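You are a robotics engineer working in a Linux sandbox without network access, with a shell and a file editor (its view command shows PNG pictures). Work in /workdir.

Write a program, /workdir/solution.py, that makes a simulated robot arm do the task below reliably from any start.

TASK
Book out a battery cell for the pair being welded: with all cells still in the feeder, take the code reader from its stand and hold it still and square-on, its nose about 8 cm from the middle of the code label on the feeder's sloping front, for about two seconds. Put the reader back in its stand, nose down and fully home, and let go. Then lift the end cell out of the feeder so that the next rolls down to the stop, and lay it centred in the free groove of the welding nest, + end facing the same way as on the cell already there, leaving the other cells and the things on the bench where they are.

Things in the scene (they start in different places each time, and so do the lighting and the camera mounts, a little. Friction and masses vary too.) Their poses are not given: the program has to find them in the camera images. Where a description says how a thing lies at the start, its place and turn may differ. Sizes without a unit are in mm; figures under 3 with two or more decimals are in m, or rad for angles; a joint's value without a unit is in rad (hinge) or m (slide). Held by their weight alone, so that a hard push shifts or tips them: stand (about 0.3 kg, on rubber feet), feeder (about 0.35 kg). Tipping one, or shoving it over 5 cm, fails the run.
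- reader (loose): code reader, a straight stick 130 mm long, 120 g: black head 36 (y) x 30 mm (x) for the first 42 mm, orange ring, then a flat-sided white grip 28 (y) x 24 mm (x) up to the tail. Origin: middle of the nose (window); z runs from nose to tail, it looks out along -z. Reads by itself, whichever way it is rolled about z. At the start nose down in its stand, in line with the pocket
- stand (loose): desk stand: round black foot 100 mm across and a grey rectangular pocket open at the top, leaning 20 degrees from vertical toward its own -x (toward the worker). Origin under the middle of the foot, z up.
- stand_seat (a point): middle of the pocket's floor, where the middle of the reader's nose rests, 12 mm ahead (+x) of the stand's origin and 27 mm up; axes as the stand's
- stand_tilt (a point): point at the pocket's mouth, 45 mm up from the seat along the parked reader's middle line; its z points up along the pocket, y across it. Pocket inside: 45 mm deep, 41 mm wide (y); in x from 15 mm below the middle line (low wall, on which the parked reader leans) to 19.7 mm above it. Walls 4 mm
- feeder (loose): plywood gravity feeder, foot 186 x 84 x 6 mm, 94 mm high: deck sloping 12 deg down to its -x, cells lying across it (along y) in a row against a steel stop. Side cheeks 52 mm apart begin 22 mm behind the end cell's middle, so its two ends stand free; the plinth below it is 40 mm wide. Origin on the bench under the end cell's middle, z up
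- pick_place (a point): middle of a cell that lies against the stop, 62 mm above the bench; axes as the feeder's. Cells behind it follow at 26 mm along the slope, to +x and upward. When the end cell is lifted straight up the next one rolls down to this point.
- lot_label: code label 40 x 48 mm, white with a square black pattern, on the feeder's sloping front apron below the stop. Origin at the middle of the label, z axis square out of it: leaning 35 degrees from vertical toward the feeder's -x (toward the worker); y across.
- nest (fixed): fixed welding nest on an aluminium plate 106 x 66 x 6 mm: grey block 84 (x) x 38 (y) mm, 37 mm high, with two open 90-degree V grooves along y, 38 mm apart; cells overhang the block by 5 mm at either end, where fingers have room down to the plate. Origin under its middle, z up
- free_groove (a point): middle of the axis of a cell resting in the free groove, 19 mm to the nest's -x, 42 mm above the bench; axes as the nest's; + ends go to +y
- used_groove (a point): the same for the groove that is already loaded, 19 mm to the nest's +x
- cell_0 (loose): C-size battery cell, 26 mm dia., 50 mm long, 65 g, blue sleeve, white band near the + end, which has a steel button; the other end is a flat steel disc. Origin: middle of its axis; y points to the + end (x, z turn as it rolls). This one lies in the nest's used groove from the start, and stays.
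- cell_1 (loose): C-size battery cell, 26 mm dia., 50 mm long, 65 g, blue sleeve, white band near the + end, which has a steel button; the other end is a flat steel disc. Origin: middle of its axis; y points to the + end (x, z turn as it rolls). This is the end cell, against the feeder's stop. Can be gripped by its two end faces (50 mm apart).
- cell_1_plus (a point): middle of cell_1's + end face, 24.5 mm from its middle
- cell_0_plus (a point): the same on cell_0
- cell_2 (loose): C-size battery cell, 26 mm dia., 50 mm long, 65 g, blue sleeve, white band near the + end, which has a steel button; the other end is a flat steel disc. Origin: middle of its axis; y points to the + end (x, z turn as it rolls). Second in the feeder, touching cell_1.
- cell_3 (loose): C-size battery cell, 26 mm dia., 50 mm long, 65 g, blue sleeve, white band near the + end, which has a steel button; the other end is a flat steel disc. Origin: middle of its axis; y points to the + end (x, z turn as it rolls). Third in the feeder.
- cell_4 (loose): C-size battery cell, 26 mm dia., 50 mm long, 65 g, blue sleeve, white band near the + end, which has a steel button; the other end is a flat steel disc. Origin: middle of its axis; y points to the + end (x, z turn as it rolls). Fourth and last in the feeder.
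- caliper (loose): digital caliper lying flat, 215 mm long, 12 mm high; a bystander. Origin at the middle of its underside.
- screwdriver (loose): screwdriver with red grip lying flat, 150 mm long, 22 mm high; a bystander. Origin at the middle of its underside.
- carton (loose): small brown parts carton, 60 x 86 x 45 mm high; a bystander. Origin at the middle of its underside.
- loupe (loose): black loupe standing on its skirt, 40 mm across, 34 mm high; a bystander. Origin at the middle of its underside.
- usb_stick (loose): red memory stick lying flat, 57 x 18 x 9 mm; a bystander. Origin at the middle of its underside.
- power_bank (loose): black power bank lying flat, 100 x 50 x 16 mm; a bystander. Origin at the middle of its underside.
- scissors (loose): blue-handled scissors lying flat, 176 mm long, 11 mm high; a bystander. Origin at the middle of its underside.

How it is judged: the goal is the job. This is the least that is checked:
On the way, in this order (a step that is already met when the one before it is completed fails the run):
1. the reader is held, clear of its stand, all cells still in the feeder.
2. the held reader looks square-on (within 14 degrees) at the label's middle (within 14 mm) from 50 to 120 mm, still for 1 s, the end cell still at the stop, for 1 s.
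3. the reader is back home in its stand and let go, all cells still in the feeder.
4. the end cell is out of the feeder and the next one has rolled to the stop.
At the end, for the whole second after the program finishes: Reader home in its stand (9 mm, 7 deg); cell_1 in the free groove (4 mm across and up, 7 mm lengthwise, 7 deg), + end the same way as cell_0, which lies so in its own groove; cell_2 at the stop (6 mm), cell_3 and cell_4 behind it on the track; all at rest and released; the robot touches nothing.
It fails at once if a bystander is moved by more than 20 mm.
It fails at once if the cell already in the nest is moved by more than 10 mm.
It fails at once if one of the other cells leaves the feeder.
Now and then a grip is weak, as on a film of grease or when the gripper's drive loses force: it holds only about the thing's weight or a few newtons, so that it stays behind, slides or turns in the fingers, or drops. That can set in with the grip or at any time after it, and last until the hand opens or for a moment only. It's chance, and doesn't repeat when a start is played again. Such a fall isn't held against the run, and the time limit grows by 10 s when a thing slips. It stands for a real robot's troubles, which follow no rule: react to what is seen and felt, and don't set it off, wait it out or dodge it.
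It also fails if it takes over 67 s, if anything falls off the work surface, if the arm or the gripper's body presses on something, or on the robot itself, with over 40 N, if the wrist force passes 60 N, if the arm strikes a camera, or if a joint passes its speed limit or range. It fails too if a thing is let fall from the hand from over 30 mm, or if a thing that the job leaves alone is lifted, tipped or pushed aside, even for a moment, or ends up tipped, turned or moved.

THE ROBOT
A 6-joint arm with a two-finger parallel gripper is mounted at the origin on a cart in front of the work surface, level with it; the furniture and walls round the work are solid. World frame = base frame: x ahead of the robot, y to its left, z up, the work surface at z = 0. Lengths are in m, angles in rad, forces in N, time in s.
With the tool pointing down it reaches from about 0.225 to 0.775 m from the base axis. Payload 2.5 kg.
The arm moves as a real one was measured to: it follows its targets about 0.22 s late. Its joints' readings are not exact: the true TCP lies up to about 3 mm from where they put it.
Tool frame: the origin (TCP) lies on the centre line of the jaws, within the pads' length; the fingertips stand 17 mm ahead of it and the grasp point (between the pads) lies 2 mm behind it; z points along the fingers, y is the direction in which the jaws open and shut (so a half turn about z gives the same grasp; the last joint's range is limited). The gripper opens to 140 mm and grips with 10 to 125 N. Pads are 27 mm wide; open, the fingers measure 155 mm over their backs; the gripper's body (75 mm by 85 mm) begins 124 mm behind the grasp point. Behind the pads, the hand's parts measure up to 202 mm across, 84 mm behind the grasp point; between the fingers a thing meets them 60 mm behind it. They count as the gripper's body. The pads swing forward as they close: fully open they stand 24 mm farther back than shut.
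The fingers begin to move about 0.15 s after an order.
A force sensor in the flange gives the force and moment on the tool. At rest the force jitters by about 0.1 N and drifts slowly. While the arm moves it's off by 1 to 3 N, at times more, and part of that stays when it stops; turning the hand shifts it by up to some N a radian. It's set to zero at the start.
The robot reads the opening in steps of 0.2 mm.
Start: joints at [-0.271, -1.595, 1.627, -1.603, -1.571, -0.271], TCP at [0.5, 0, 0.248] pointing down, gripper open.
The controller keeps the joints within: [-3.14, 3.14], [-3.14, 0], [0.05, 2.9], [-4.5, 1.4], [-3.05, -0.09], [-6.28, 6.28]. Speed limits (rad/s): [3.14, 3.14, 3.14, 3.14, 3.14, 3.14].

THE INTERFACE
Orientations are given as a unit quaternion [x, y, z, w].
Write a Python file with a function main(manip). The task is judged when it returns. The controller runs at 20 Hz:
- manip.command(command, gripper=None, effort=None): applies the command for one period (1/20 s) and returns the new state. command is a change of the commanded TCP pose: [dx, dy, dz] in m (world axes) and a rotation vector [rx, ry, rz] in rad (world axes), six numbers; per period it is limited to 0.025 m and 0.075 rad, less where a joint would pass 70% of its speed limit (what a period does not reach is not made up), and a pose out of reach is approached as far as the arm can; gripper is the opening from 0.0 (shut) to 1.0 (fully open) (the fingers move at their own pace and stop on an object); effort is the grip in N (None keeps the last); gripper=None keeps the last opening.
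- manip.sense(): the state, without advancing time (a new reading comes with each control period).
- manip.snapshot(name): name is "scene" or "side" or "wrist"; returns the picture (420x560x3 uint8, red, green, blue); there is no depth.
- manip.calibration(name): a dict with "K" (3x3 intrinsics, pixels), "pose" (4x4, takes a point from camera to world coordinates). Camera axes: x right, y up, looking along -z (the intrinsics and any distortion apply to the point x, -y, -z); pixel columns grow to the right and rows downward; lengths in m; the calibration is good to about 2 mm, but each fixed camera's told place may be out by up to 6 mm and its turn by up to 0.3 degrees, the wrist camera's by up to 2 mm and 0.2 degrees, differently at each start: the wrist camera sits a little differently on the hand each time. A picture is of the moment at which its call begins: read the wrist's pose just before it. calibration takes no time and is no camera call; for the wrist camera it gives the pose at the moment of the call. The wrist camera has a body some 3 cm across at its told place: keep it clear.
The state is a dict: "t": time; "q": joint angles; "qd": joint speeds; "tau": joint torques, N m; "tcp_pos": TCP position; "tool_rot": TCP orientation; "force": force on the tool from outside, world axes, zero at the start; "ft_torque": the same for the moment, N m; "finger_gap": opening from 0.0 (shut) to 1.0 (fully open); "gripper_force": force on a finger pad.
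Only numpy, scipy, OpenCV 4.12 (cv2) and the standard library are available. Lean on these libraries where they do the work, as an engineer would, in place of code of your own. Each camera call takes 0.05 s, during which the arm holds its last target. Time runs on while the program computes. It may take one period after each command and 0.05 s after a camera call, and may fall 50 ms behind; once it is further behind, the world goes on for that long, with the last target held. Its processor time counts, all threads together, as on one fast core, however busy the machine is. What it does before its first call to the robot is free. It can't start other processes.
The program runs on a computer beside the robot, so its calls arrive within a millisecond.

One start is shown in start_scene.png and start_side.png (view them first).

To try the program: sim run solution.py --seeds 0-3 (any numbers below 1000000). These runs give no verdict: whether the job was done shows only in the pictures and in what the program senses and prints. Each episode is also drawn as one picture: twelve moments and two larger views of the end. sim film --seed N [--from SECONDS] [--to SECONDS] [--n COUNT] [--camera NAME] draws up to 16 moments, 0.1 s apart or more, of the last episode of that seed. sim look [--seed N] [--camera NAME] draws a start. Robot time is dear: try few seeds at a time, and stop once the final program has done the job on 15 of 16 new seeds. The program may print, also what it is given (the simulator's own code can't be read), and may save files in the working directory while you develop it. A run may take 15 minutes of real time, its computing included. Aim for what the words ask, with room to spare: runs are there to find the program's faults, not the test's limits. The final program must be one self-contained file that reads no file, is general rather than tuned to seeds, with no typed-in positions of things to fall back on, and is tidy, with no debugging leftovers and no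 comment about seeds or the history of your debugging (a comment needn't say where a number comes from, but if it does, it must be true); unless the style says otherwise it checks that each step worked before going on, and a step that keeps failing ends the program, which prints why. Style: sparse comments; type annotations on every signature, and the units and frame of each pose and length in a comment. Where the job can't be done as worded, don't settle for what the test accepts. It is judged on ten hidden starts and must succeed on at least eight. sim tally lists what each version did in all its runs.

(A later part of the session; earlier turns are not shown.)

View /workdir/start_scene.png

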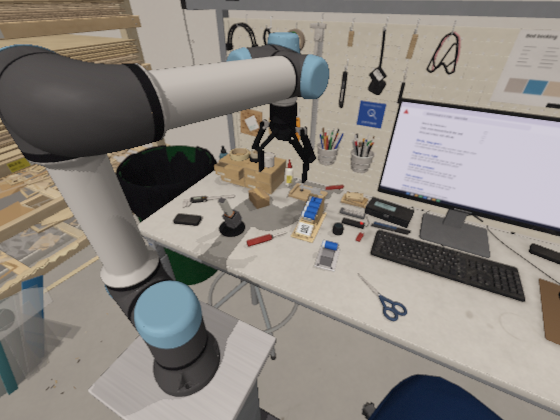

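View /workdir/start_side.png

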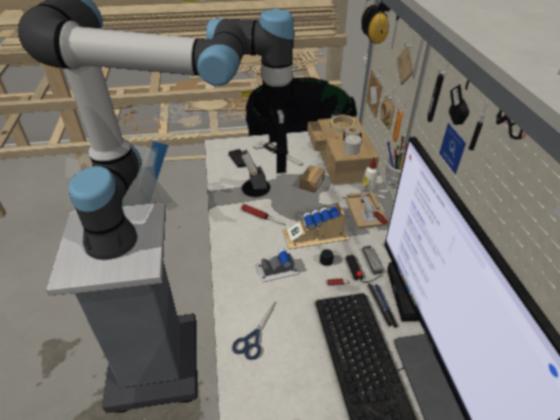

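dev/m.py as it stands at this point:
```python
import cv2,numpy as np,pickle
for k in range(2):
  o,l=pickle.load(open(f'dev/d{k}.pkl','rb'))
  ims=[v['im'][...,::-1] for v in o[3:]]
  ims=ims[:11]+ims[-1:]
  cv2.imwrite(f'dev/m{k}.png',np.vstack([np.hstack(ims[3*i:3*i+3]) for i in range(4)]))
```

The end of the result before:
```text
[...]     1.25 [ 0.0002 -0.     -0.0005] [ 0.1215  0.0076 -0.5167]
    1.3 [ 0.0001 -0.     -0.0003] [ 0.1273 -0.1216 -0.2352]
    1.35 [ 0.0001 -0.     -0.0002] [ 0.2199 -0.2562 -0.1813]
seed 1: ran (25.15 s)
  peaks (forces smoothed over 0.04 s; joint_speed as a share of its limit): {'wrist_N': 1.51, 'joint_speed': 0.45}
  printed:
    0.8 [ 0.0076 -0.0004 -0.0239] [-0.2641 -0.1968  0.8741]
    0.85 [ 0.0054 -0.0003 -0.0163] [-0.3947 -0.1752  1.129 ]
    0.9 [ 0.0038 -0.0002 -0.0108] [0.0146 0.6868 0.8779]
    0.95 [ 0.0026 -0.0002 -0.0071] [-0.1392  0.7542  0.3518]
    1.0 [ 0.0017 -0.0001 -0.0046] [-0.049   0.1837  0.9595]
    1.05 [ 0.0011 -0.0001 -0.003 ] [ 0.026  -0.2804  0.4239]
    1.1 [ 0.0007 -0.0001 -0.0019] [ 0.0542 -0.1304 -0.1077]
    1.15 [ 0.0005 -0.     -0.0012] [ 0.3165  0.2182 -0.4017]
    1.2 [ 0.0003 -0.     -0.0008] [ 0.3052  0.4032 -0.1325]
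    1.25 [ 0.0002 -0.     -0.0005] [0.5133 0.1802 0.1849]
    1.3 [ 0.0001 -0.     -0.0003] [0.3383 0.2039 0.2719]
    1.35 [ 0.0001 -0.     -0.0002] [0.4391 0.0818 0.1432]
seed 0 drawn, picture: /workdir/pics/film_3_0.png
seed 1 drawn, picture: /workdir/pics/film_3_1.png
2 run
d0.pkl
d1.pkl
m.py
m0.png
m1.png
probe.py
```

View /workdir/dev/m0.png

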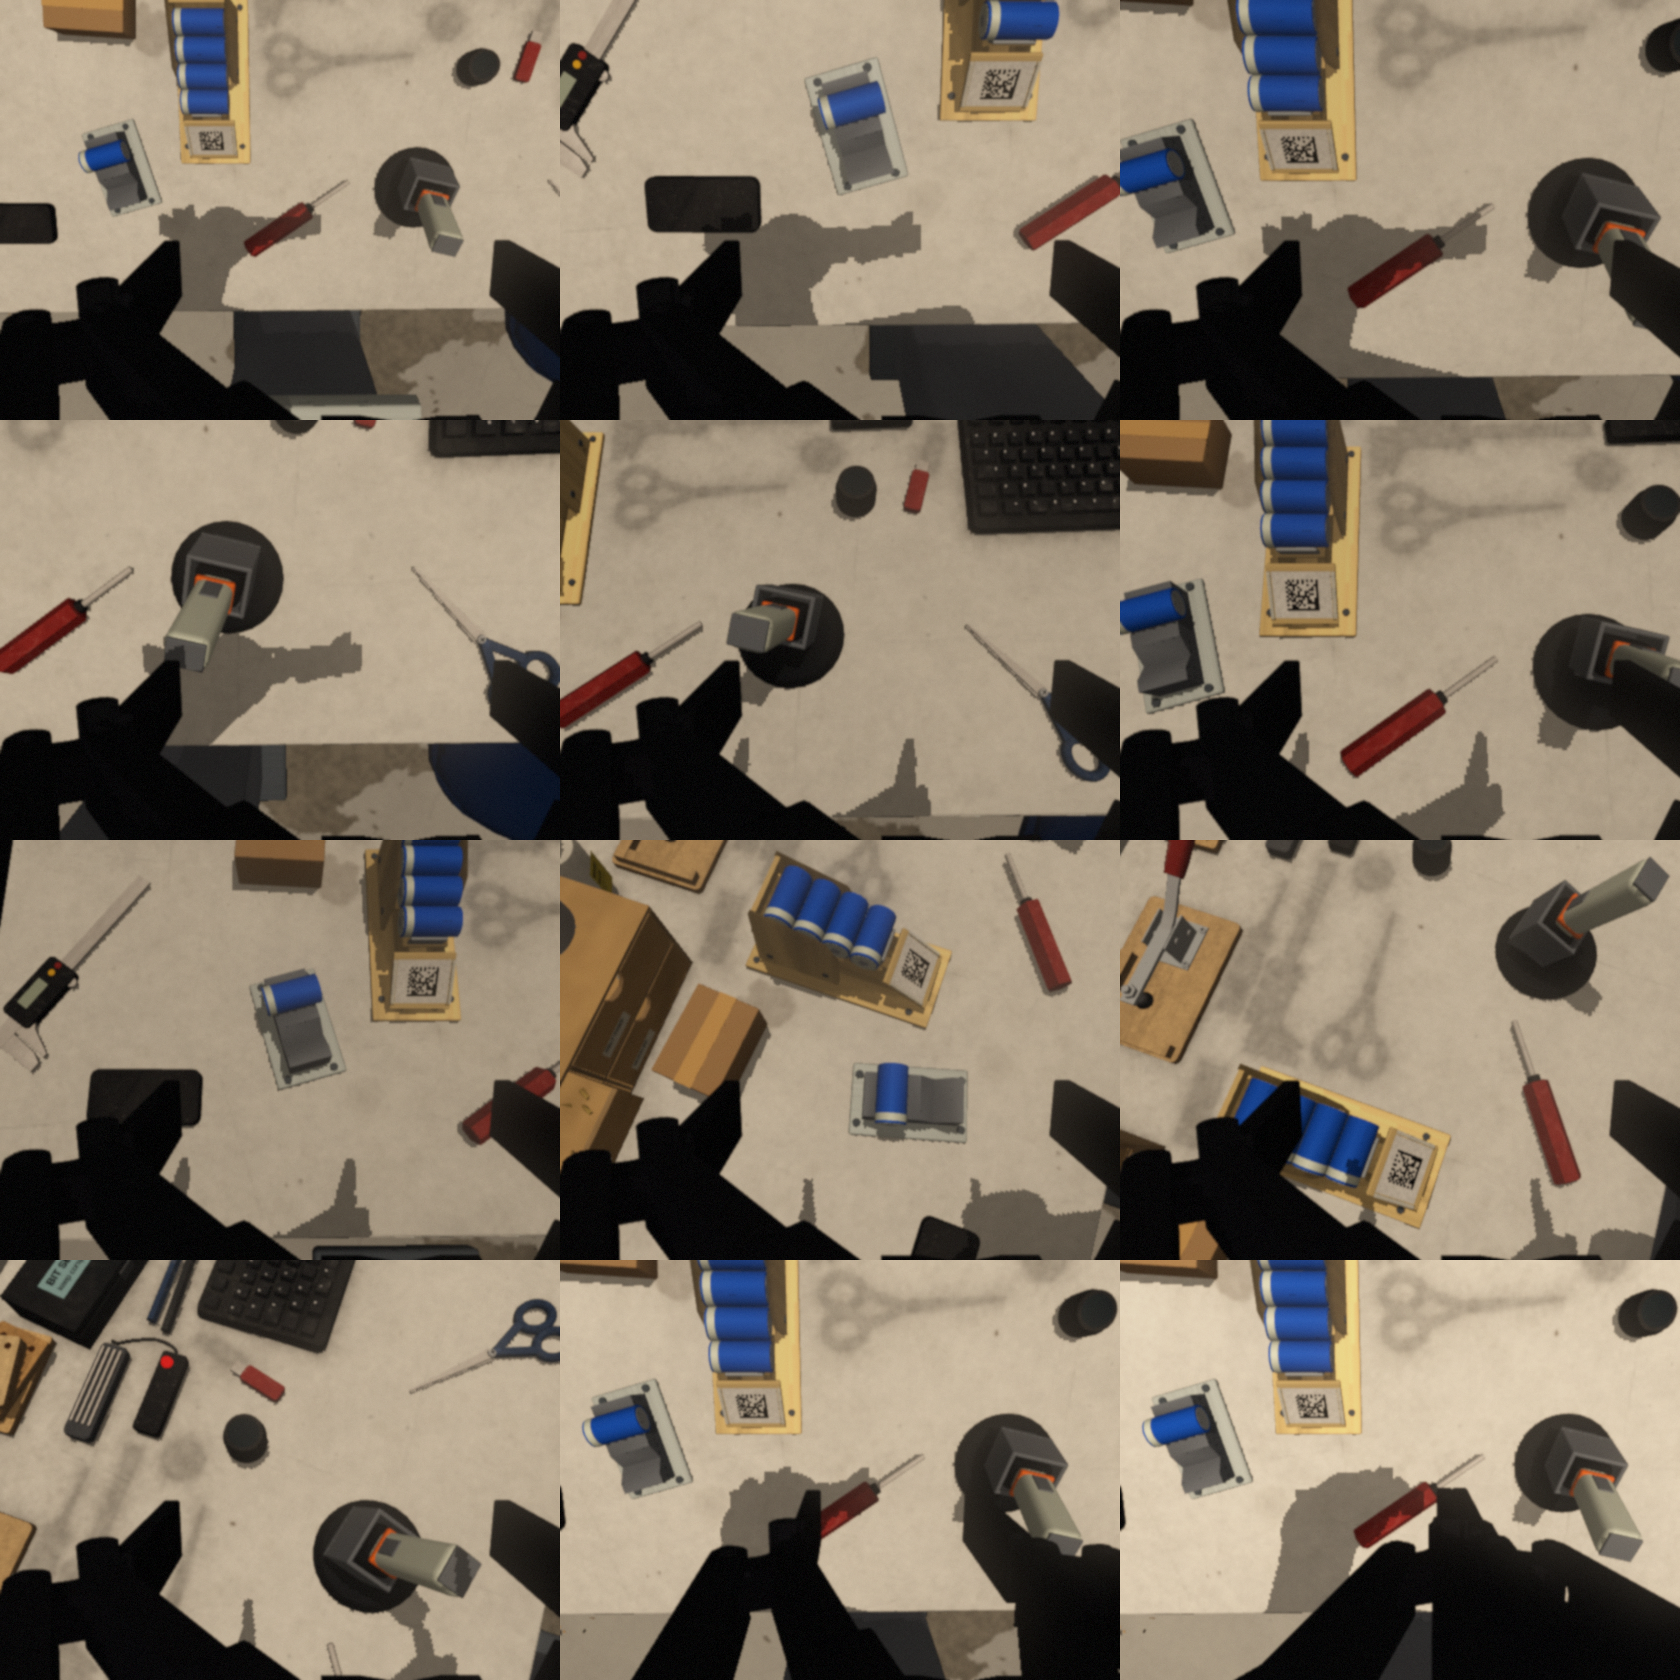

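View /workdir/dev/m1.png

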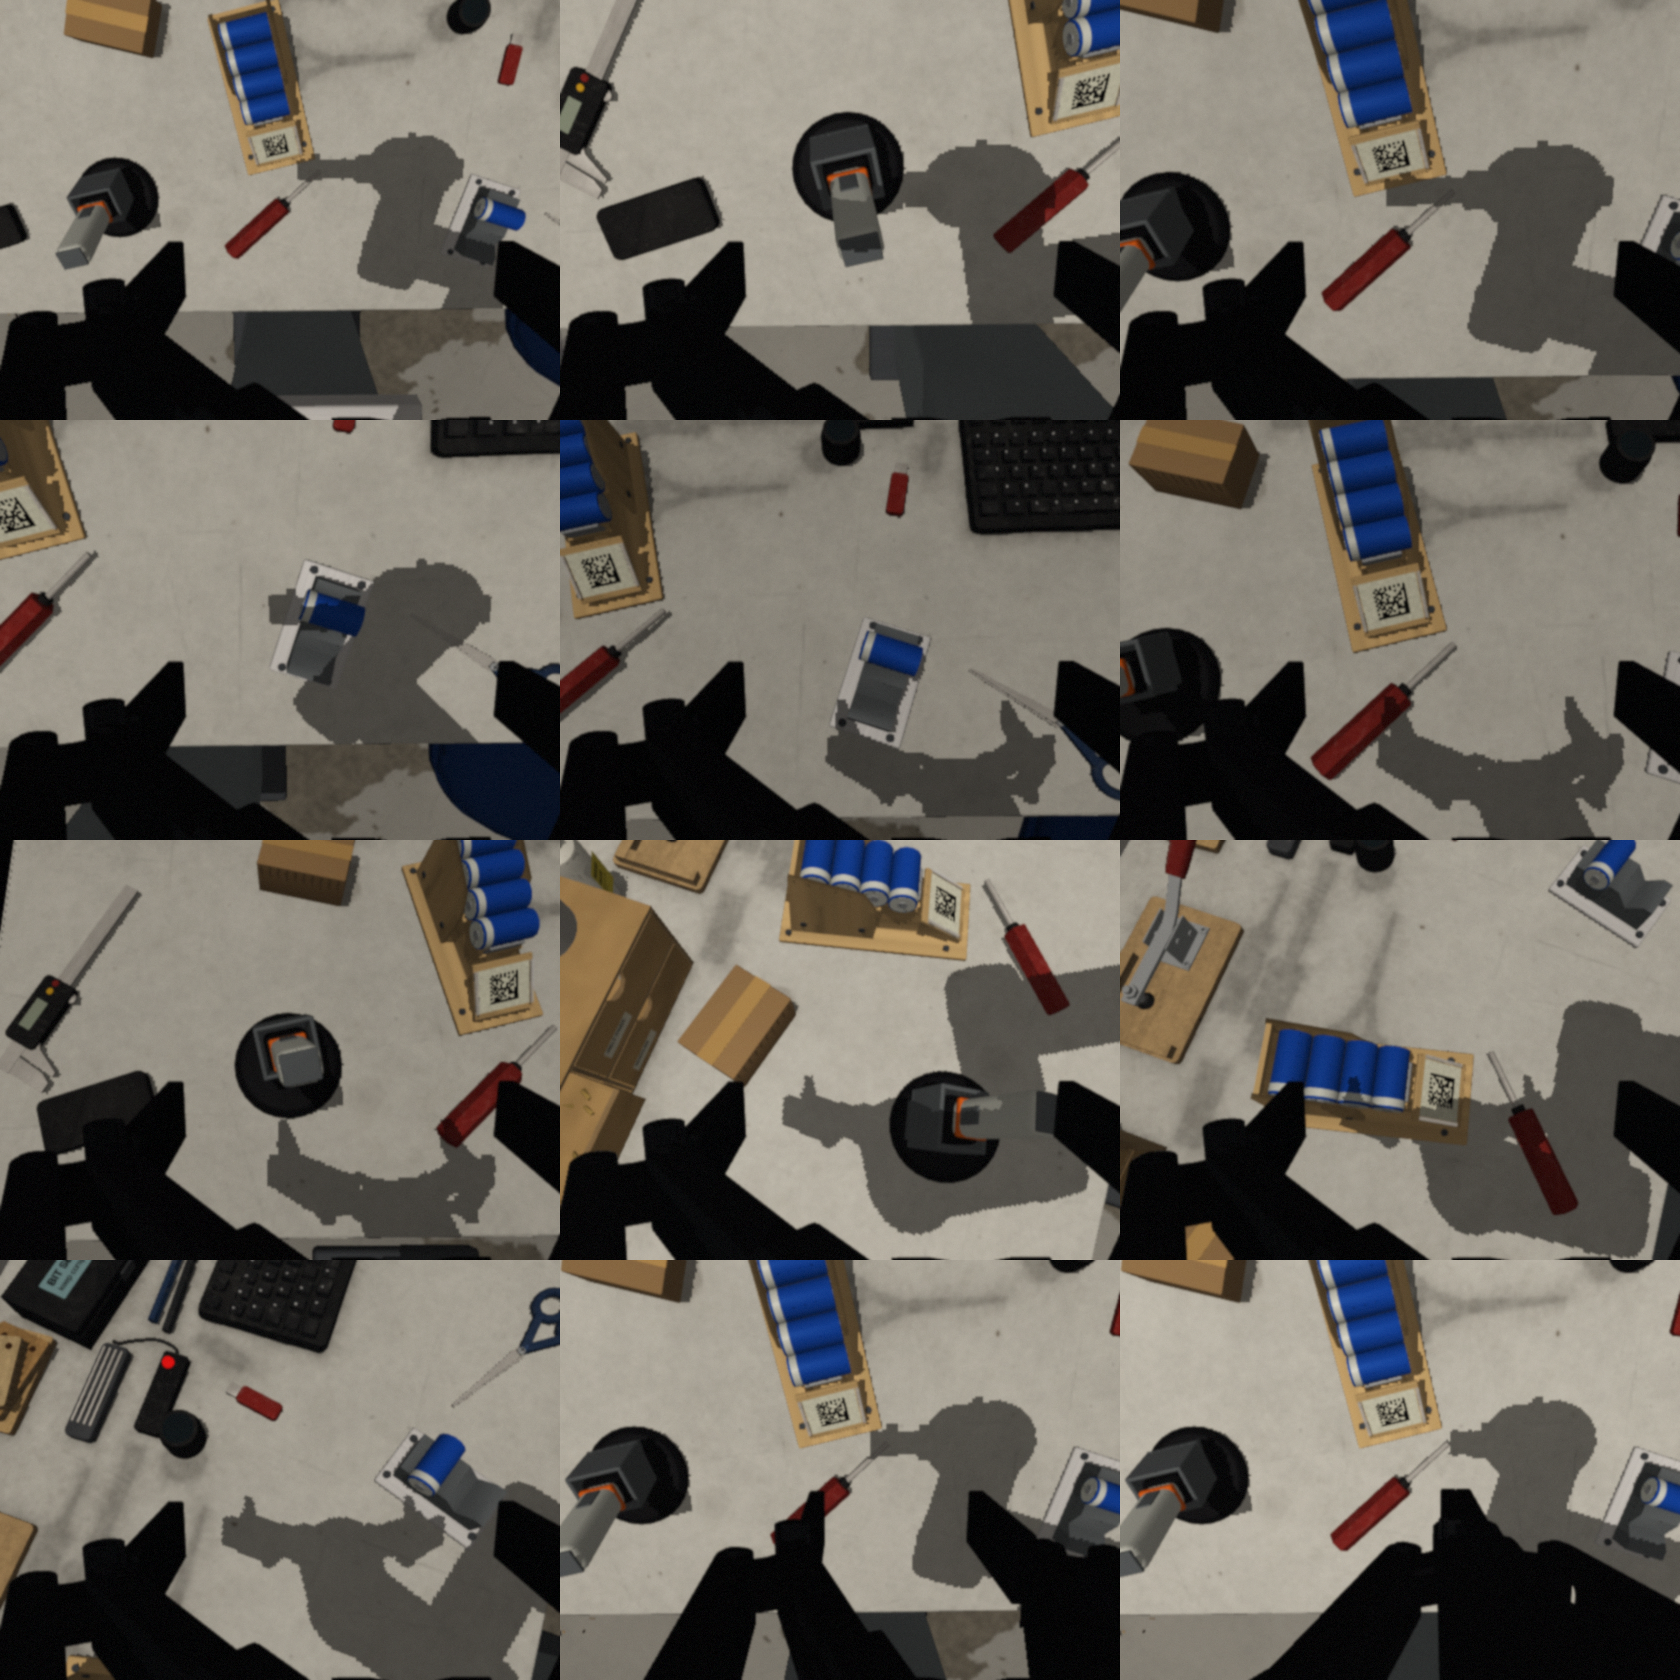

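```bash
cd /workdir; cat > dev/m.py <<E
import cv2,numpy as np,pickle
D=[pickle.load(open(f'dev/d{k}.pkl','rb'))[0][3:] for k in range(2)]
def cr(k,i,x,y,h=90): 
  im=cv2.copyMakeBorder(D[k][i]['im'][...,::-1],h,h,h,h,0)
  return cv2.resize(im[y:y+2*h,x:x+2*h],(540,540),interpolation=cv2.INTER_CUBIC)
L=[cr(0,1,295,125),cr(0,3,215,175),cr(0,4,215,215),cr(0,5,185,135),cr(0,7,290,100),cr(0,7,345,260),cr(0,8,455,90),cr(0,9,400,300),cr(1,7,320,60)]
cv2.imwrite('dev/m0.png',np.vstack([np.hstack(L[3*i:3*i+3]) for i in range(3)]))
E
python3 dev/m.py
```

View /workdir/dev/m0.png

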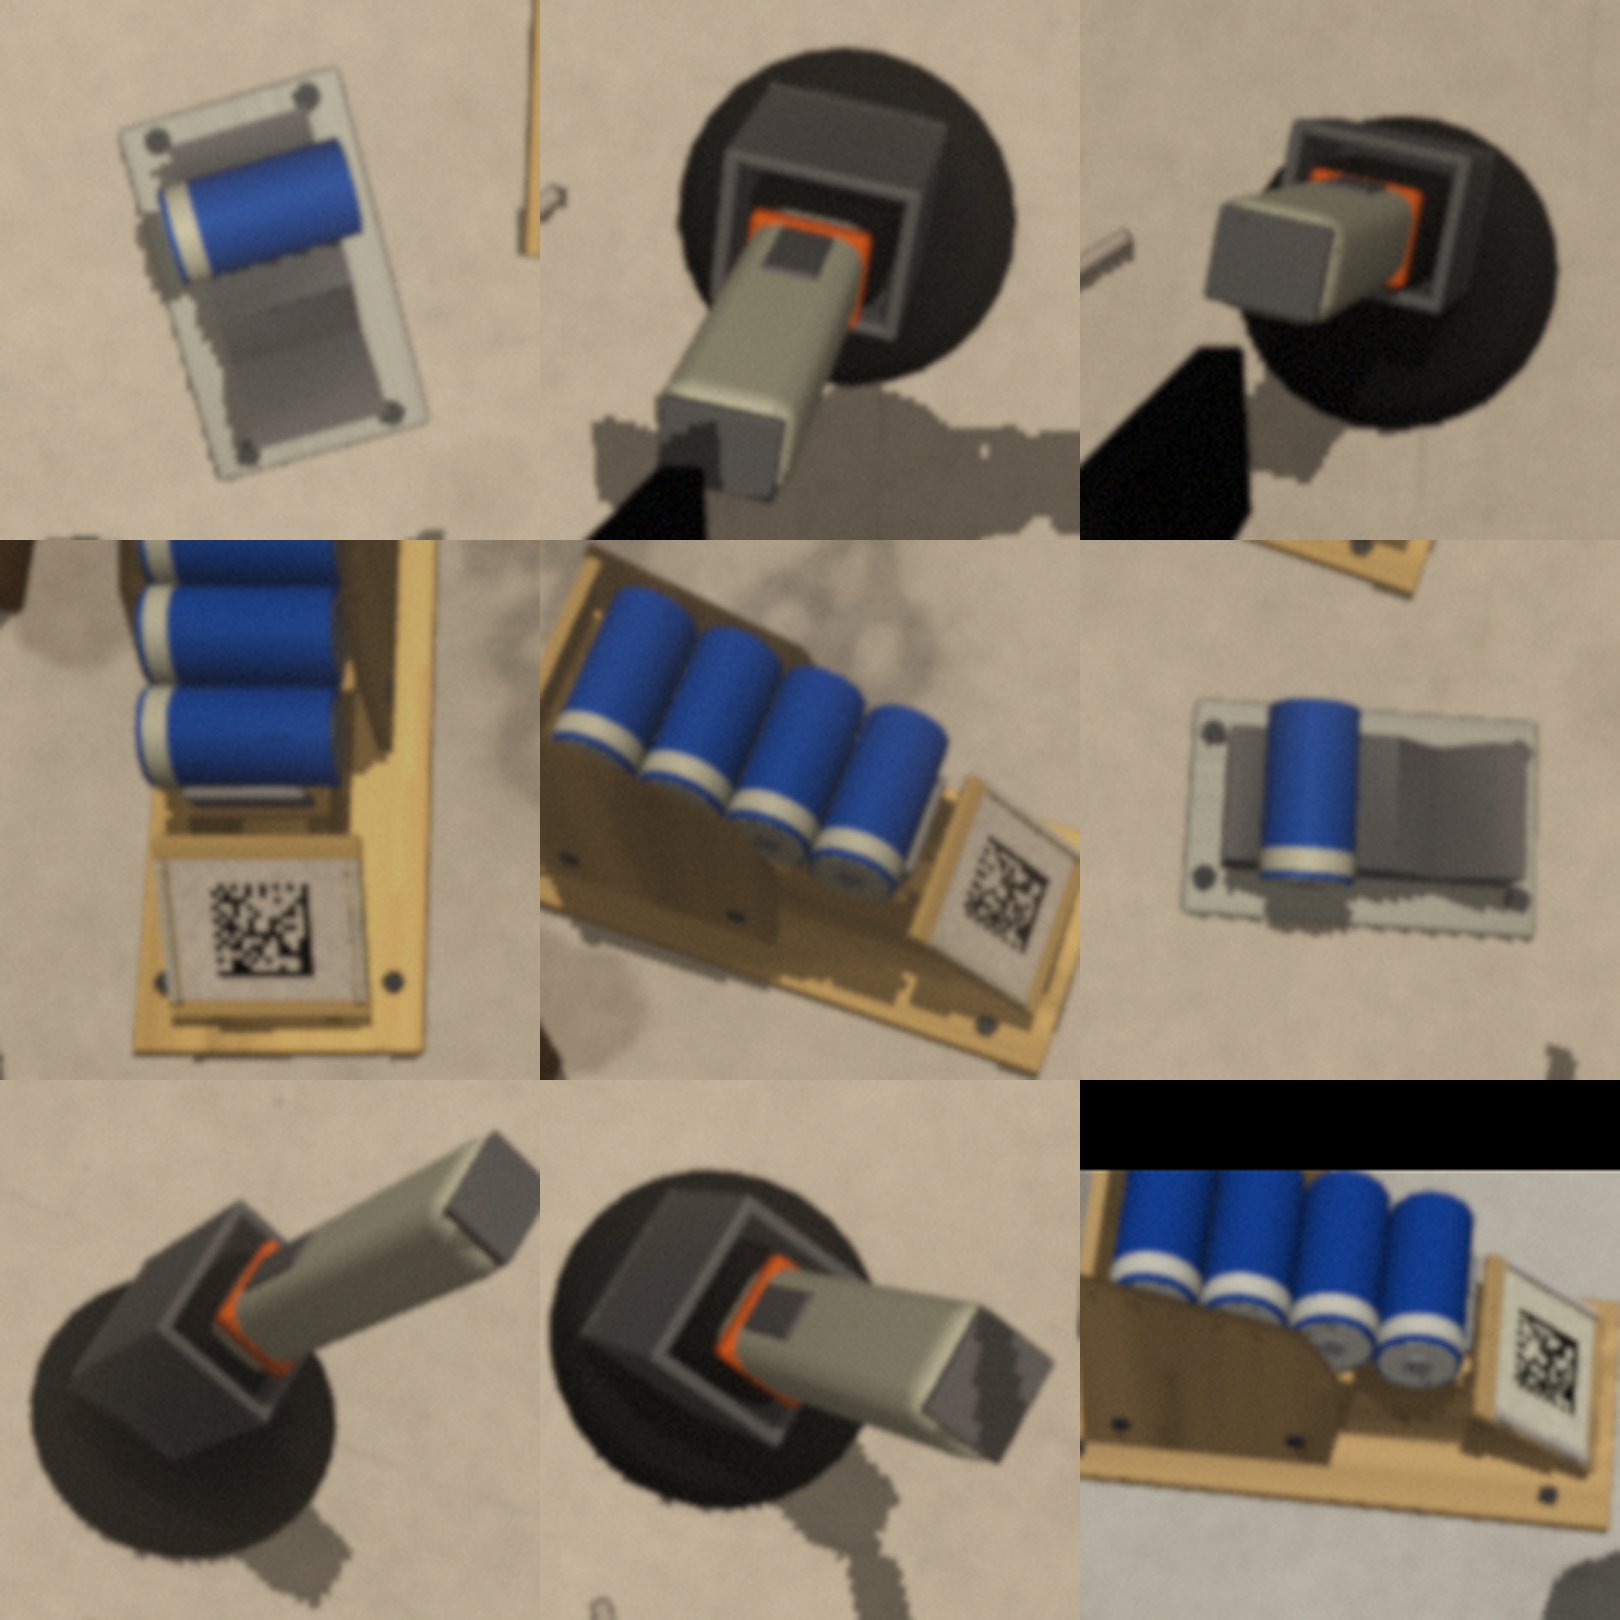

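```bash
cd /workdir; cat > dev/tri.py <<'E'
import numpy as np,pickle
np.set_printoptions(precision=1,suppress=True)
D=[pickle.load(open(f'dev/d{k}.pkl','rb'))[0][3:] for k in range(2)]
C=[(0,1,295,125),(0,3,215,175),(0,4,215,215),(0,5,185,135),(0,7,290,100),(0,7,345,260),(0,8,455,90),(0,9,400,300),(1,7,320,60)]
def ray(X,Y):
    k,i,x,y=C[Y//540*3+X//540]; u=x-90+((X%540)+.5)/3-.5; v=y-90+((Y%540)+.5)/3-.5
    c=D[k][i]['c']; d=np.linalg.inv(c['K'])@[u,v,1]; d=c['pose'][:3,:3]@(d*[1,-1,-1])
    return c['pose'][:3,3]*1e3,d/np.linalg.norm(d)
def tri(*P):
    A=0;b=0
    for p in P:
        o,d=ray(*p);M=np.eye(3)-np.outer(d,d);A=A+M;b=b+M@o
    return np.linalg.solve(A,b)
def atz(p,z):
    o,d=ray(*p);return o+d*(z-o[2])/d[2]
print('nest screws',[tri(a,b) for a,b in [((157,140),(1204,877)),((306,96),(1214,733)),((247,455),(1517,899))]],[atz(p,7) for p in [(157,140),(306,96),(247,455),(391,412)]],[atz(p,6) for p in [(119,131),(337,67),(222,481),(429,419)]])
print('pattern',[tri(a,b) for a,b in [((210,884),(963,921)),((308,882),(993,834)),((313,976),(1049,872)),((218,977),(1023,956))]])
print('apron',[tri(a,b) for a,b in [((153,838),(911,932)),((360,836),(972,774)),((173,1020),(1030,1020))]])
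print('foot',[atz(p,6) for p in [(134,1053),(423,1052),(436,545),(1038,1072)]], 'screw',atz((393,982),7),atz((986,1025),7))
print('cell1 top',[atz(p,75) for p in [(137,735),(142,735),(168,735),(331,735)]])
print('cell0 top',[atz(p,55) for p in [(1313,700),(1307,849),(1307,876),(1307,882)]])
print('cap',[tri(*p) for p in [((664,400),(1227,203),(920,1410)),((783,421),(1335,222),(978,1307)),((773,497),(1320,318),(1052,1362))]])
print('rim',[tri(*p) for p in [((727,150),(1296,121),(653,1356)),((922,190),(1473,158),(750,1198))]])
print('button',[tri(*p) for p in [((778,226),(745,1323)),((834,234),(770,1284)),((820,279),(812,1297)),((762,268),(787,1344))]])
print('ring',[tri(*p) for p in [((752,210),(1313,168),(716,1348)),((871,233),(1422,190),(779,1255))]])
E
python3 dev/tri.py
```

```text
nest screws [array([515.7, 258.6,  -1.1]), array([528. , 215.2,  -2.3]), array([423.3, 232.3,  -2.2])] [array([515. , 258.1,   7. ]), array([527. , 215.6,   7. ]), array([424.1, 232.5,   7. ]), array([436.9, 189.7,   7. ])] [array([517.5, 269. ,   6. ]), array([535. , 206.9,   6. ]), array([416., 240.,   6.]), array([434.7, 178.2,   6. ])]
pattern [array([522. , 124. ,  32.8]), array([521.7,  95.9,  36.6]), array([500.4,  95.7,  22.4]), array([500.1, 123.4,  19.4])]
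apron [array([533.6, 137.2,  41.7]), array([533.7,  81.4,  40.7]), array([490.8, 138.5,   8.1])]
foot [array([480.6, 150.1,   6. ]), array([480.9,  66.8,   6. ]), array([645.1,  66.9,   6. ]), array([484. , 152.8,   6. ])] screw [501.6  75.9   7. ] [504.2 144.    7. ]
cell1 top [array([546.7, 132.7,  75. ]), array([546.7, 131.4,  75. ]), array([546.7, 124.9,  75. ]), array([546.7,  84. ,  75. ])]
cell0 top [array([503.4, 207.9,  55. ]), array([491.8, 246.9,  55. ]), array([489.5, 253.6,  55. ]), array([489. , 255.1,  55. ])]
cap [array([ 428.8, -116.6,  150.5]), array([ 424.3, -139.6,  151.6]), array([ 405.8, -135.7,  143.9])]
rim [array([ 473.3, -114.6,   74. ]), array([ 463. , -161.7,   72.6])]
button [array([ 455.9, -128.3,   86.2]), array([ 452.6, -140.5,   79.6]), array([ 443.9, -138.9,   92.4]), array([ 446.8, -125.9,   95.5])]
ring [array([ 459.2, -120.9,   78. ]), array([ 452.7, -149.2,   77.8])]
```

```bash
cd /workdir; cat > dev/vis.py <<'E'
from __future__ import annotations

from dataclasses import dataclass
from typing import Any, Callable, Optional, Sequence

import cv2
import numpy as np
from scipy.spatial import ConvexHull
from scipy.spatial.transform import Rotation

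Array = np.ndarray
MM = 1e-3


# ---------------------------------------------------------------- geometry

def pose(x: float = 0.0, y: float = 0.0, z: float = 0.0,
         yaw: float = 0.0, pitch: float = 0.0, roll: float = 0.0) -> Array:
    """4x4 pose; m and rad, in the parent frame."""
    out = np.eye(4)
    out[:3, :3] = Rotation.from_euler("ZYX", [yaw, pitch, roll]).as_matrix()
    out[:3, 3] = x, y, z
    return out


def twist(step: Array) -> Array:
    """4x4 pose from a shift (m) and a rotation vector (rad), both in the parent frame."""
    out = np.eye(4)
    out[:3, :3] = cv2.Rodrigues(np.asarray(step[3:], float))[0]
    out[:3, 3] = step[:3]
    return out


def inv(frame: Array) -> Array:
    return np.linalg.inv(frame)


def apply(frame: Array, points: Any) -> Array:
    """Points (m) of `frame`, given in its parent frame."""
    return np.asarray(points) @ frame[:3, :3].T + frame[:3, 3]


def turn(a: Array, b: Array) -> Array:
    """Rotation vector (rad, parent frame) that takes pose a's axes to pose b's."""
    return Rotation.from_matrix(b[:3, :3] @ a[:3, :3].T).as_rotvec()


def norm(vector: Any) -> float:
    return float(np.linalg.norm(vector))


# ---------------------------------------------------------------- edge models

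def box(x: Sequence[float], y: Sequence[float], z: Sequence[float], bevel: float = 0.0) -> Array:
    """Corners (m) of a box given by its ranges in mm; `bevel` (mm) rounds the edges along z."""
    if bevel:
        angles = (np.arange(16) + 0.5) * np.pi / 8
        outline = [((x[1] - bevel if c > 0 else x[0] + bevel) + bevel * c,
                    (y[1] - bevel if s > 0 else y[0] + bevel) + bevel * s)
                   for c, s in zip(np.cos(angles), np.sin(angles))]
    else:
        outline = [(a, b) for a in x for b in y]
    return np.array([(a, b, c) for a, b in outline for c in z]) * MM


def drum(radius: float, z: Sequence[float], x: float = 0.0, y: float = 0.0, sides: int = 28) -> Array:
    """Corners (m) of a cylinder along z; arguments in mm."""
    angles = np.arange(sides) * 2 * np.pi / sides
    return np.array([(x + radius * np.cos(a), y + radius * np.sin(a), h) for a in angles for h in z]) * MM


class Model:
    """Convex solids (m, in the thing's own frame) with sample points along their edges."""

    def __init__(self, solids: Sequence[Array], screens: Sequence[Array] = ()) -> None:
        """`screens` hide edges but have none of their own."""
        rows = []
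        for corners in solids:
            hull = ConvexHull(corners)
            for face, others in enumerate(hull.neighbors):
                for k, other in enumerate(others):
                    first, second = hull.equations[face, :3], hull.equations[other, :3]
                    if other < face or first @ second > 0.9999:
                        continue
                    a, b = corners[np.delete(hull.simplices[face], k)]
                    length = norm(b - a)
                    count = round(length / (3.5 * MM) + 0.15)
                    rows += [(a + (b - a) * (i + 0.5) / count, (b - a) / length, first, second)
                             for i in range(count)]
        self.points, self.tangents, self.first, self.second = np.array(rows).transpose(1, 0, 2)
        self.sharp = (self.first * self.second).sum(1) < 0.75
        self.planes = [np.unique(ConvexHull(c).equations.round(7), axis=0) for c in [*solids, *screens]]

    def edges(self, eye: Array) -> tuple[Array, Array]:
        """Edge points and tangents seen from `eye` (m, model frame)."""
        sight = eye - self.points
        a, b = (sight * self.first).sum(1) > 0, (sight * self.second).sum(1) > 0
        keep = (a != b) | (a & b & self.sharp)
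        points, sight = self.points[keep], sight[keep]
        free = np.ones(len(points), bool)
        for planes in self.planes:
            height = points @ planes[:, :3].T + planes[:, 3] + 0.15 * MM
            rate = sight @ planes[:, :3].T + 1e-12
            cross = -height / rate
            free &= np.where(rate < 0, cross, 0).max(1) >= np.where(rate > 0, cross, 1).min(1)
        return points[free], self.tangents[keep][free]


class View:
    """One wrist picture. `camera` and `tool` are poses in the world (m); `gap` is the opening (m)."""

    def __init__(self, image: Array, intrinsics: Array, camera: Array, tool: Array, gap: float) -> None:
        self.image, self.intrinsics, self.tool, self.gap = image, intrinsics, tool, gap
        self.camera = camera @ np.diag([1.0, -1.0, -1.0, 1.0])
        self.eye = camera[:3, 3]
        self.hsv = cv2.cvtColor(image, cv2.COLOR_RGB2HSV)
        mix = np.array([[0.33, 0.34, 0.33], [0.8, -0.8, 0.0], [0.4, 0.4, -0.8]], np.float32)
        self.tones = cv2.GaussianBlur(image.astype(np.float32), (0, 0), 0.6) @ mix.T

    def project(self, points: Array) -> Array:
        """Pixels of world points (m)."""
        image = ((points - self.eye) @ self.camera[:3, :3]) @ self.intrinsics.T
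        return image[..., :2] / np.maximum(image[..., 2:], 1e-3)

    def lift(self, pixels: Array, height: float) -> Array:
        """World points (m) at which pixels meet the level plane at `height` (m)."""
        rays = np.c_[pixels, np.ones(len(pixels))] @ inv(self.intrinsics).T @ self.camera[:3, :3].T
        return self.eye + rays * (height - self.eye[2]) / rays[:, 2:]

    def shows(self, points: Array) -> Array:
        """Which world points (m) lie in the picture and are not behind the hand."""
        pixels = self.project(points)
        clear = ((pixels > 5) & (pixels < np.array(self.image.shape[1::-1]) - 6)).all(1)
        local, eye = apply(inv(self.tool), points), apply(inv(self.tool), self.eye)
        tip = 0.020 - 0.024 * (self.gap / 0.14) ** 2  # m, tool z
        for side in (0.015, -0.015):  # m, tool x of the fingers' flanks
            share = (side - eye[0]) / (local[:, 0] - eye[0] - 1e-9)
            hit = eye + share[:, None] * (local - eye)
            finger = (hit[:, 2] < tip) & (np.abs(hit[:, 1]) > self.gap / 2 - 0.003)
            clear &= ~((share > 0) & (share < 1) & (finger | (hit[:, 2] < -0.09)))
        return clear

    def outline(self, model: Model, frame: Array) -> tuple[Array, Array, Array]:
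        """Visible edge points (m, model frame), their pixels and image normals, for a world pose."""
        points, tangents = model.edges(apply(inv(frame), self.eye))
        keep = self.shows(apply(frame, points))
        points, tangents = points[keep], tangents[keep]
        pixels = self.project(apply(frame, points))
        along = self.project(apply(frame, points + MM * tangents)) - pixels
        along /= np.linalg.norm(along, axis=1, keepdims=True) + 1e-9
        return points, pixels, along[:, ::-1] * [-1, 1]

    def contrast(self, pixels: Array, normals: Array, offsets: Array) -> Array:
        """Edge strength (0 to 1) at half-pixel `offsets` along each normal."""
        steps = np.r_[offsets[0] - 1, offsets[0] - 0.5, offsets, offsets[-1] + 0.5, offsets[-1] + 1]
        grid = pixels[:, None] + steps[None, :, None] * normals[:, None]
        along = normals[:, None, ::-1] * [1, -1]
        profile = sum(cv2.remap(self.tones, (grid + k * along).astype(np.float32), None, cv2.INTER_LINEAR)
                      for k in (-1.2, 0, 1.2)) / 3
        slope = np.linalg.norm(profile[:, 4:] - profile[:, :-4], axis=2)
        return slope / (slope + 5 + 0.1 * profile[:, :, 0].mean(1, keepdims=True))


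def find_edges(view: View, pixels: Array, normals: Array, reach: float) -> tuple[Array, Array]:
    """Offset (pixels along the normal) and strength of the likeliest edge near each pixel."""
    offsets = np.arange(-reach - 0.5, reach + 0.6, 0.5)
    strength = view.contrast(pixels, normals, offsets)
    left, mid, right = strength[:, :-2], strength[:, 1:-1], strength[:, 2:]
    merit = np.where((mid >= left) & (mid > right), mid, 0) ** 2 * np.exp(-(offsets[1:-1] / reach) ** 2)
    at = np.arange(len(pixels)), merit.argmax(1)
    bend = np.minimum(left[at] + right[at] - 2 * mid[at], -1e-6)
    fine = np.clip(0.25 * (left[at] - right[at]) / bend, -0.25, 0.25)
    return offsets[1:-1][at[1]] + fine, np.where(merit[at] > 0, mid[at], 0)


ON_BENCH = np.array([0.02, 0.02, 0.002, 0, 0, 0.3])  # freedom of a fit: m and rad, model frame


def refine(views: Sequence[View], model: Model, start: Array, freedom: Array = ON_BENCH,
           reaches: Sequence[float] = (5, 4, 3, 2, 2)) -> tuple[Array, float]:
    """World pose (m) at which the model's edges best match the pictures, and the match (0 to 1)."""
    axes = np.diag(freedom)[freedom > 0]
    amounts, match = np.zeros(len(axes)), 0.0
    for reach in reaches:
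        frame = start @ twist(amounts @ axes)
        nudged = [start @ twist(amounts @ axes + 0.01 * axis) for axis in axes]
        rows = []
        for view in views:
            points, pixels, normals = view.outline(model, frame)
            if len(points) >= 12:
                slopes = [((view.project(apply(f, points)) - pixels) * normals).sum(1) / 0.01 for f in nudged]
                rows.append(np.column_stack([*find_edges(view, pixels, normals, reach), *slopes]))
        if not rows:
            return start, 0.0
        table = np.vstack(rows)
        offsets, strength, slopes = table[:, 0], table[:, 1], table[:, 2:]
        step = np.zeros(len(axes))
        for scale in (reach, 0.5 * reach, 0.3 * reach, 0.3 * reach):
            weights = 0.3 * strength ** 2 / (1 + ((offsets - slopes @ step) / scale) ** 2)
            weighted = slopes.T * weights
            step = np.linalg.solve(weighted @ slopes + np.eye(len(axes)), weighted @ offsets - amounts)
        amounts += step
        match = float(np.mean(strength * np.exp(-0.5 * (offsets - slopes @ step) ** 2)))
    return start @ twist(amounts @ axes), match
E
cat > dev/mod.py <<'E'
from vis import *
G=dict(bx0=16.,bx1=22.3,cend=24.,cendm=24.5,lx=-35.5,lz=31.,pat=13.5,fx0=-66.,ay=28.,a0=26.,a1=26.,sx=47.,sy=22.,sr=3.5,fsx=-45.,fsy=34.,foot=8.,fr=50.,
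 rz0=42.,rz1=49.,rx=14.,ry=16.5,capx=10.5,capy=12.5,capz=130.,gbev=5.,b0=54.,b1=68.,by=6.5,bxx=13.,gz=128.,nx=42.,ny=19.,nz=37.)
def cell(g,T):
    Y=T@pose(roll=-np.pi/2)
    return [apply(Y,drum(13,(-g['cendm'],g['cend']),sides=20)),apply(Y,drum(13.1,(g['bx0'],g['bx1']),sides=20))]
def feeder(g):
    s=np.radians(12);L=pose(g['lx']*MM,0,g['lz']*MM,pitch=-np.radians(35))
    S=[box((g['fx0'],g['fx0']+186),(-42,42),(5.5,6))]
    for i in range(4): S+=cell(g,pose(.026*i*np.cos(s),0,.062+.026*i*np.sin(s)))
    S+=[apply(L,box((-g['pat'],g['pat']),(-g['pat'],g['pat']),(0,.1))),apply(L,box((-20,20),(-24,24),(-.1,0))),apply(L,box((-g['a0'],g['a1']),(-g['ay'],g['ay']),(-.6,-.5)))]
    S+=[drum(g['sr'],(6.5,7),g['fsx'],k*g['fsy'],8) for k in(-1,1)]
    return Model(S,[box((-20,115),(-20,20),(6,45)),box((22,115),(26,32),(6,70)),box((22,115),(-32,-26),(6,70))])
def nest(g):
    S=[box((-53,53),(-33,33),(0,6))]+cell(g,pose(.019,0,.042))
    S+=[drum(g['sr'],(6.5,7),j*g['sx'],k*g['sy'],8) for k in(-1,1) for j in (-1,1)]
    return Model(S+[box((-g['nx'],g['nx']),(-19,19),(6,22))],[box((-42,42),(-19,19),(6,30))])
SEAT=pose(.012,0,.027,pitch=-np.radians(20))
def rsol(g):
    return [box((-15,15),(-18,18),(0,g['rz0']),3),box((-g['rx'],g['rx']),(-g['ry'],g['ry']),(g['rz0'],g['rz1']),2),box((-12,12),(-14,14),(g['rz1'],g['gz']),g['gbev']),
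      box((-g['capx'],g['capx']),(-g['capy'],g['capy']),(g['capz']-.5,g['capz'])),box((g['bxx']-.3,g['bxx']),(-g['by'],g['by']),(g['b0'],g['b1']))]
def stand(g):
    P=[box((-19,23.7),(-24.5,24.5),(-4,45)),box((-15,19.7),(-20.5,20.5),(45,45.1))]
    return Model([drum(g['fr'],(0,g['foot']),sides=48)]+[apply(SEAT,p) for p in P+rsol(g)[1:]])
def draw(v,m,T,h=90,c=None,Z=3):
    p,px,n=v.outline(m,T); 
    c=(px.mean(0) if len(px) else np.array([280,210])).astype(int)
    im=cv2.copyMakeBorder(v.image[...,::-1],h,h,h,h,0)
    im=cv2.resize(im[c[1]:c[1]+2*h,c[0]:c[0]+2*h],None,fx=Z,fy=Z,interpolation=cv2.INTER_CUBIC)
    for q in (px-c+h+.5)*Z-.5: cv2.circle(im,tuple(int(a) for a in np.round(q)),1,(0,255,0),-1)
    return im
def mk(o):
    s=o['s'];T=np.eye(4);T[:3,:3]=Rotation.from_quat(s['tool_rot']).as_matrix();T[:3,3]=s['tcp_pos']
    return View(o['im'],o['c']['K'],o['c']['pose'],T,s['finger_gap']*.14)
E
cat > dev/t1.py <<'E'
from mod import *
import pickle,time
np.set_printoptions(precision=1,suppress=True)
V=[mk(o) for o in pickle.load(open('dev/d0.pkl','rb'))[0][3:13]]
out=[]
for m,T,ids in[(feeder(G),pose(.5467,.1085),(5,7,1)),(nest(G),pose(.4757,.224,yaw=.273),(1,7,6)),(stand(G),pose(.462,-.136,yaw=-.2),(3,9,4))]:
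    for i in ids:
        t=time.time();F,sc=refine([V[i]],m,T,reaches=(8,6,5,4,3,2,2));print(i,F[:3,3]*1e3,np.degrees(np.arctan2(F[1,0],F[0,0])),sc,time.time()-t)
        out.append(draw(V[i],m,F))
cv2.imwrite('dev/m0.png',np.vstack([np.hstack(out[3*i:3*i+3]) for i in range(3)]))
E
python3 dev/t1.py
```

View /workdir/dev/m0.png

```text
5 [545.4 109.2   0.2] 0.1665175865579813 0.4035834314814194 0.05584383010864258
7 [553.7 111.2   1.8] 1.3382215958879626 0.387743327233618 0.05470466613769531
1 [547.1 109.5  -0.3] 0.8747005158141816 0.33656577003332705 0.05052638053894043
1 [475.6 224.1   0.7] 16.001138194698616 0.464336872637763 0.02086663246154785
7 [477.1 225.8   0.6] 15.735136133708002 0.4642810762926294 0.023375988006591797
6 [475.1 224.1   1.2] 15.9181753616754 0.43622995537300235 0.02449798583984375
3 [ 460.8 -136.     0.4] -11.116259442503257 0.18605020995357982 0.028206586837768555
9 [ 458.7 -134.9    0.2] -13.016069472689843 0.20732437575551993 0.025891780853271484
4 [ 463.2 -138.1   -0.2] -20.886120656179102 0.16978985691462753 0.028449058532714844
```

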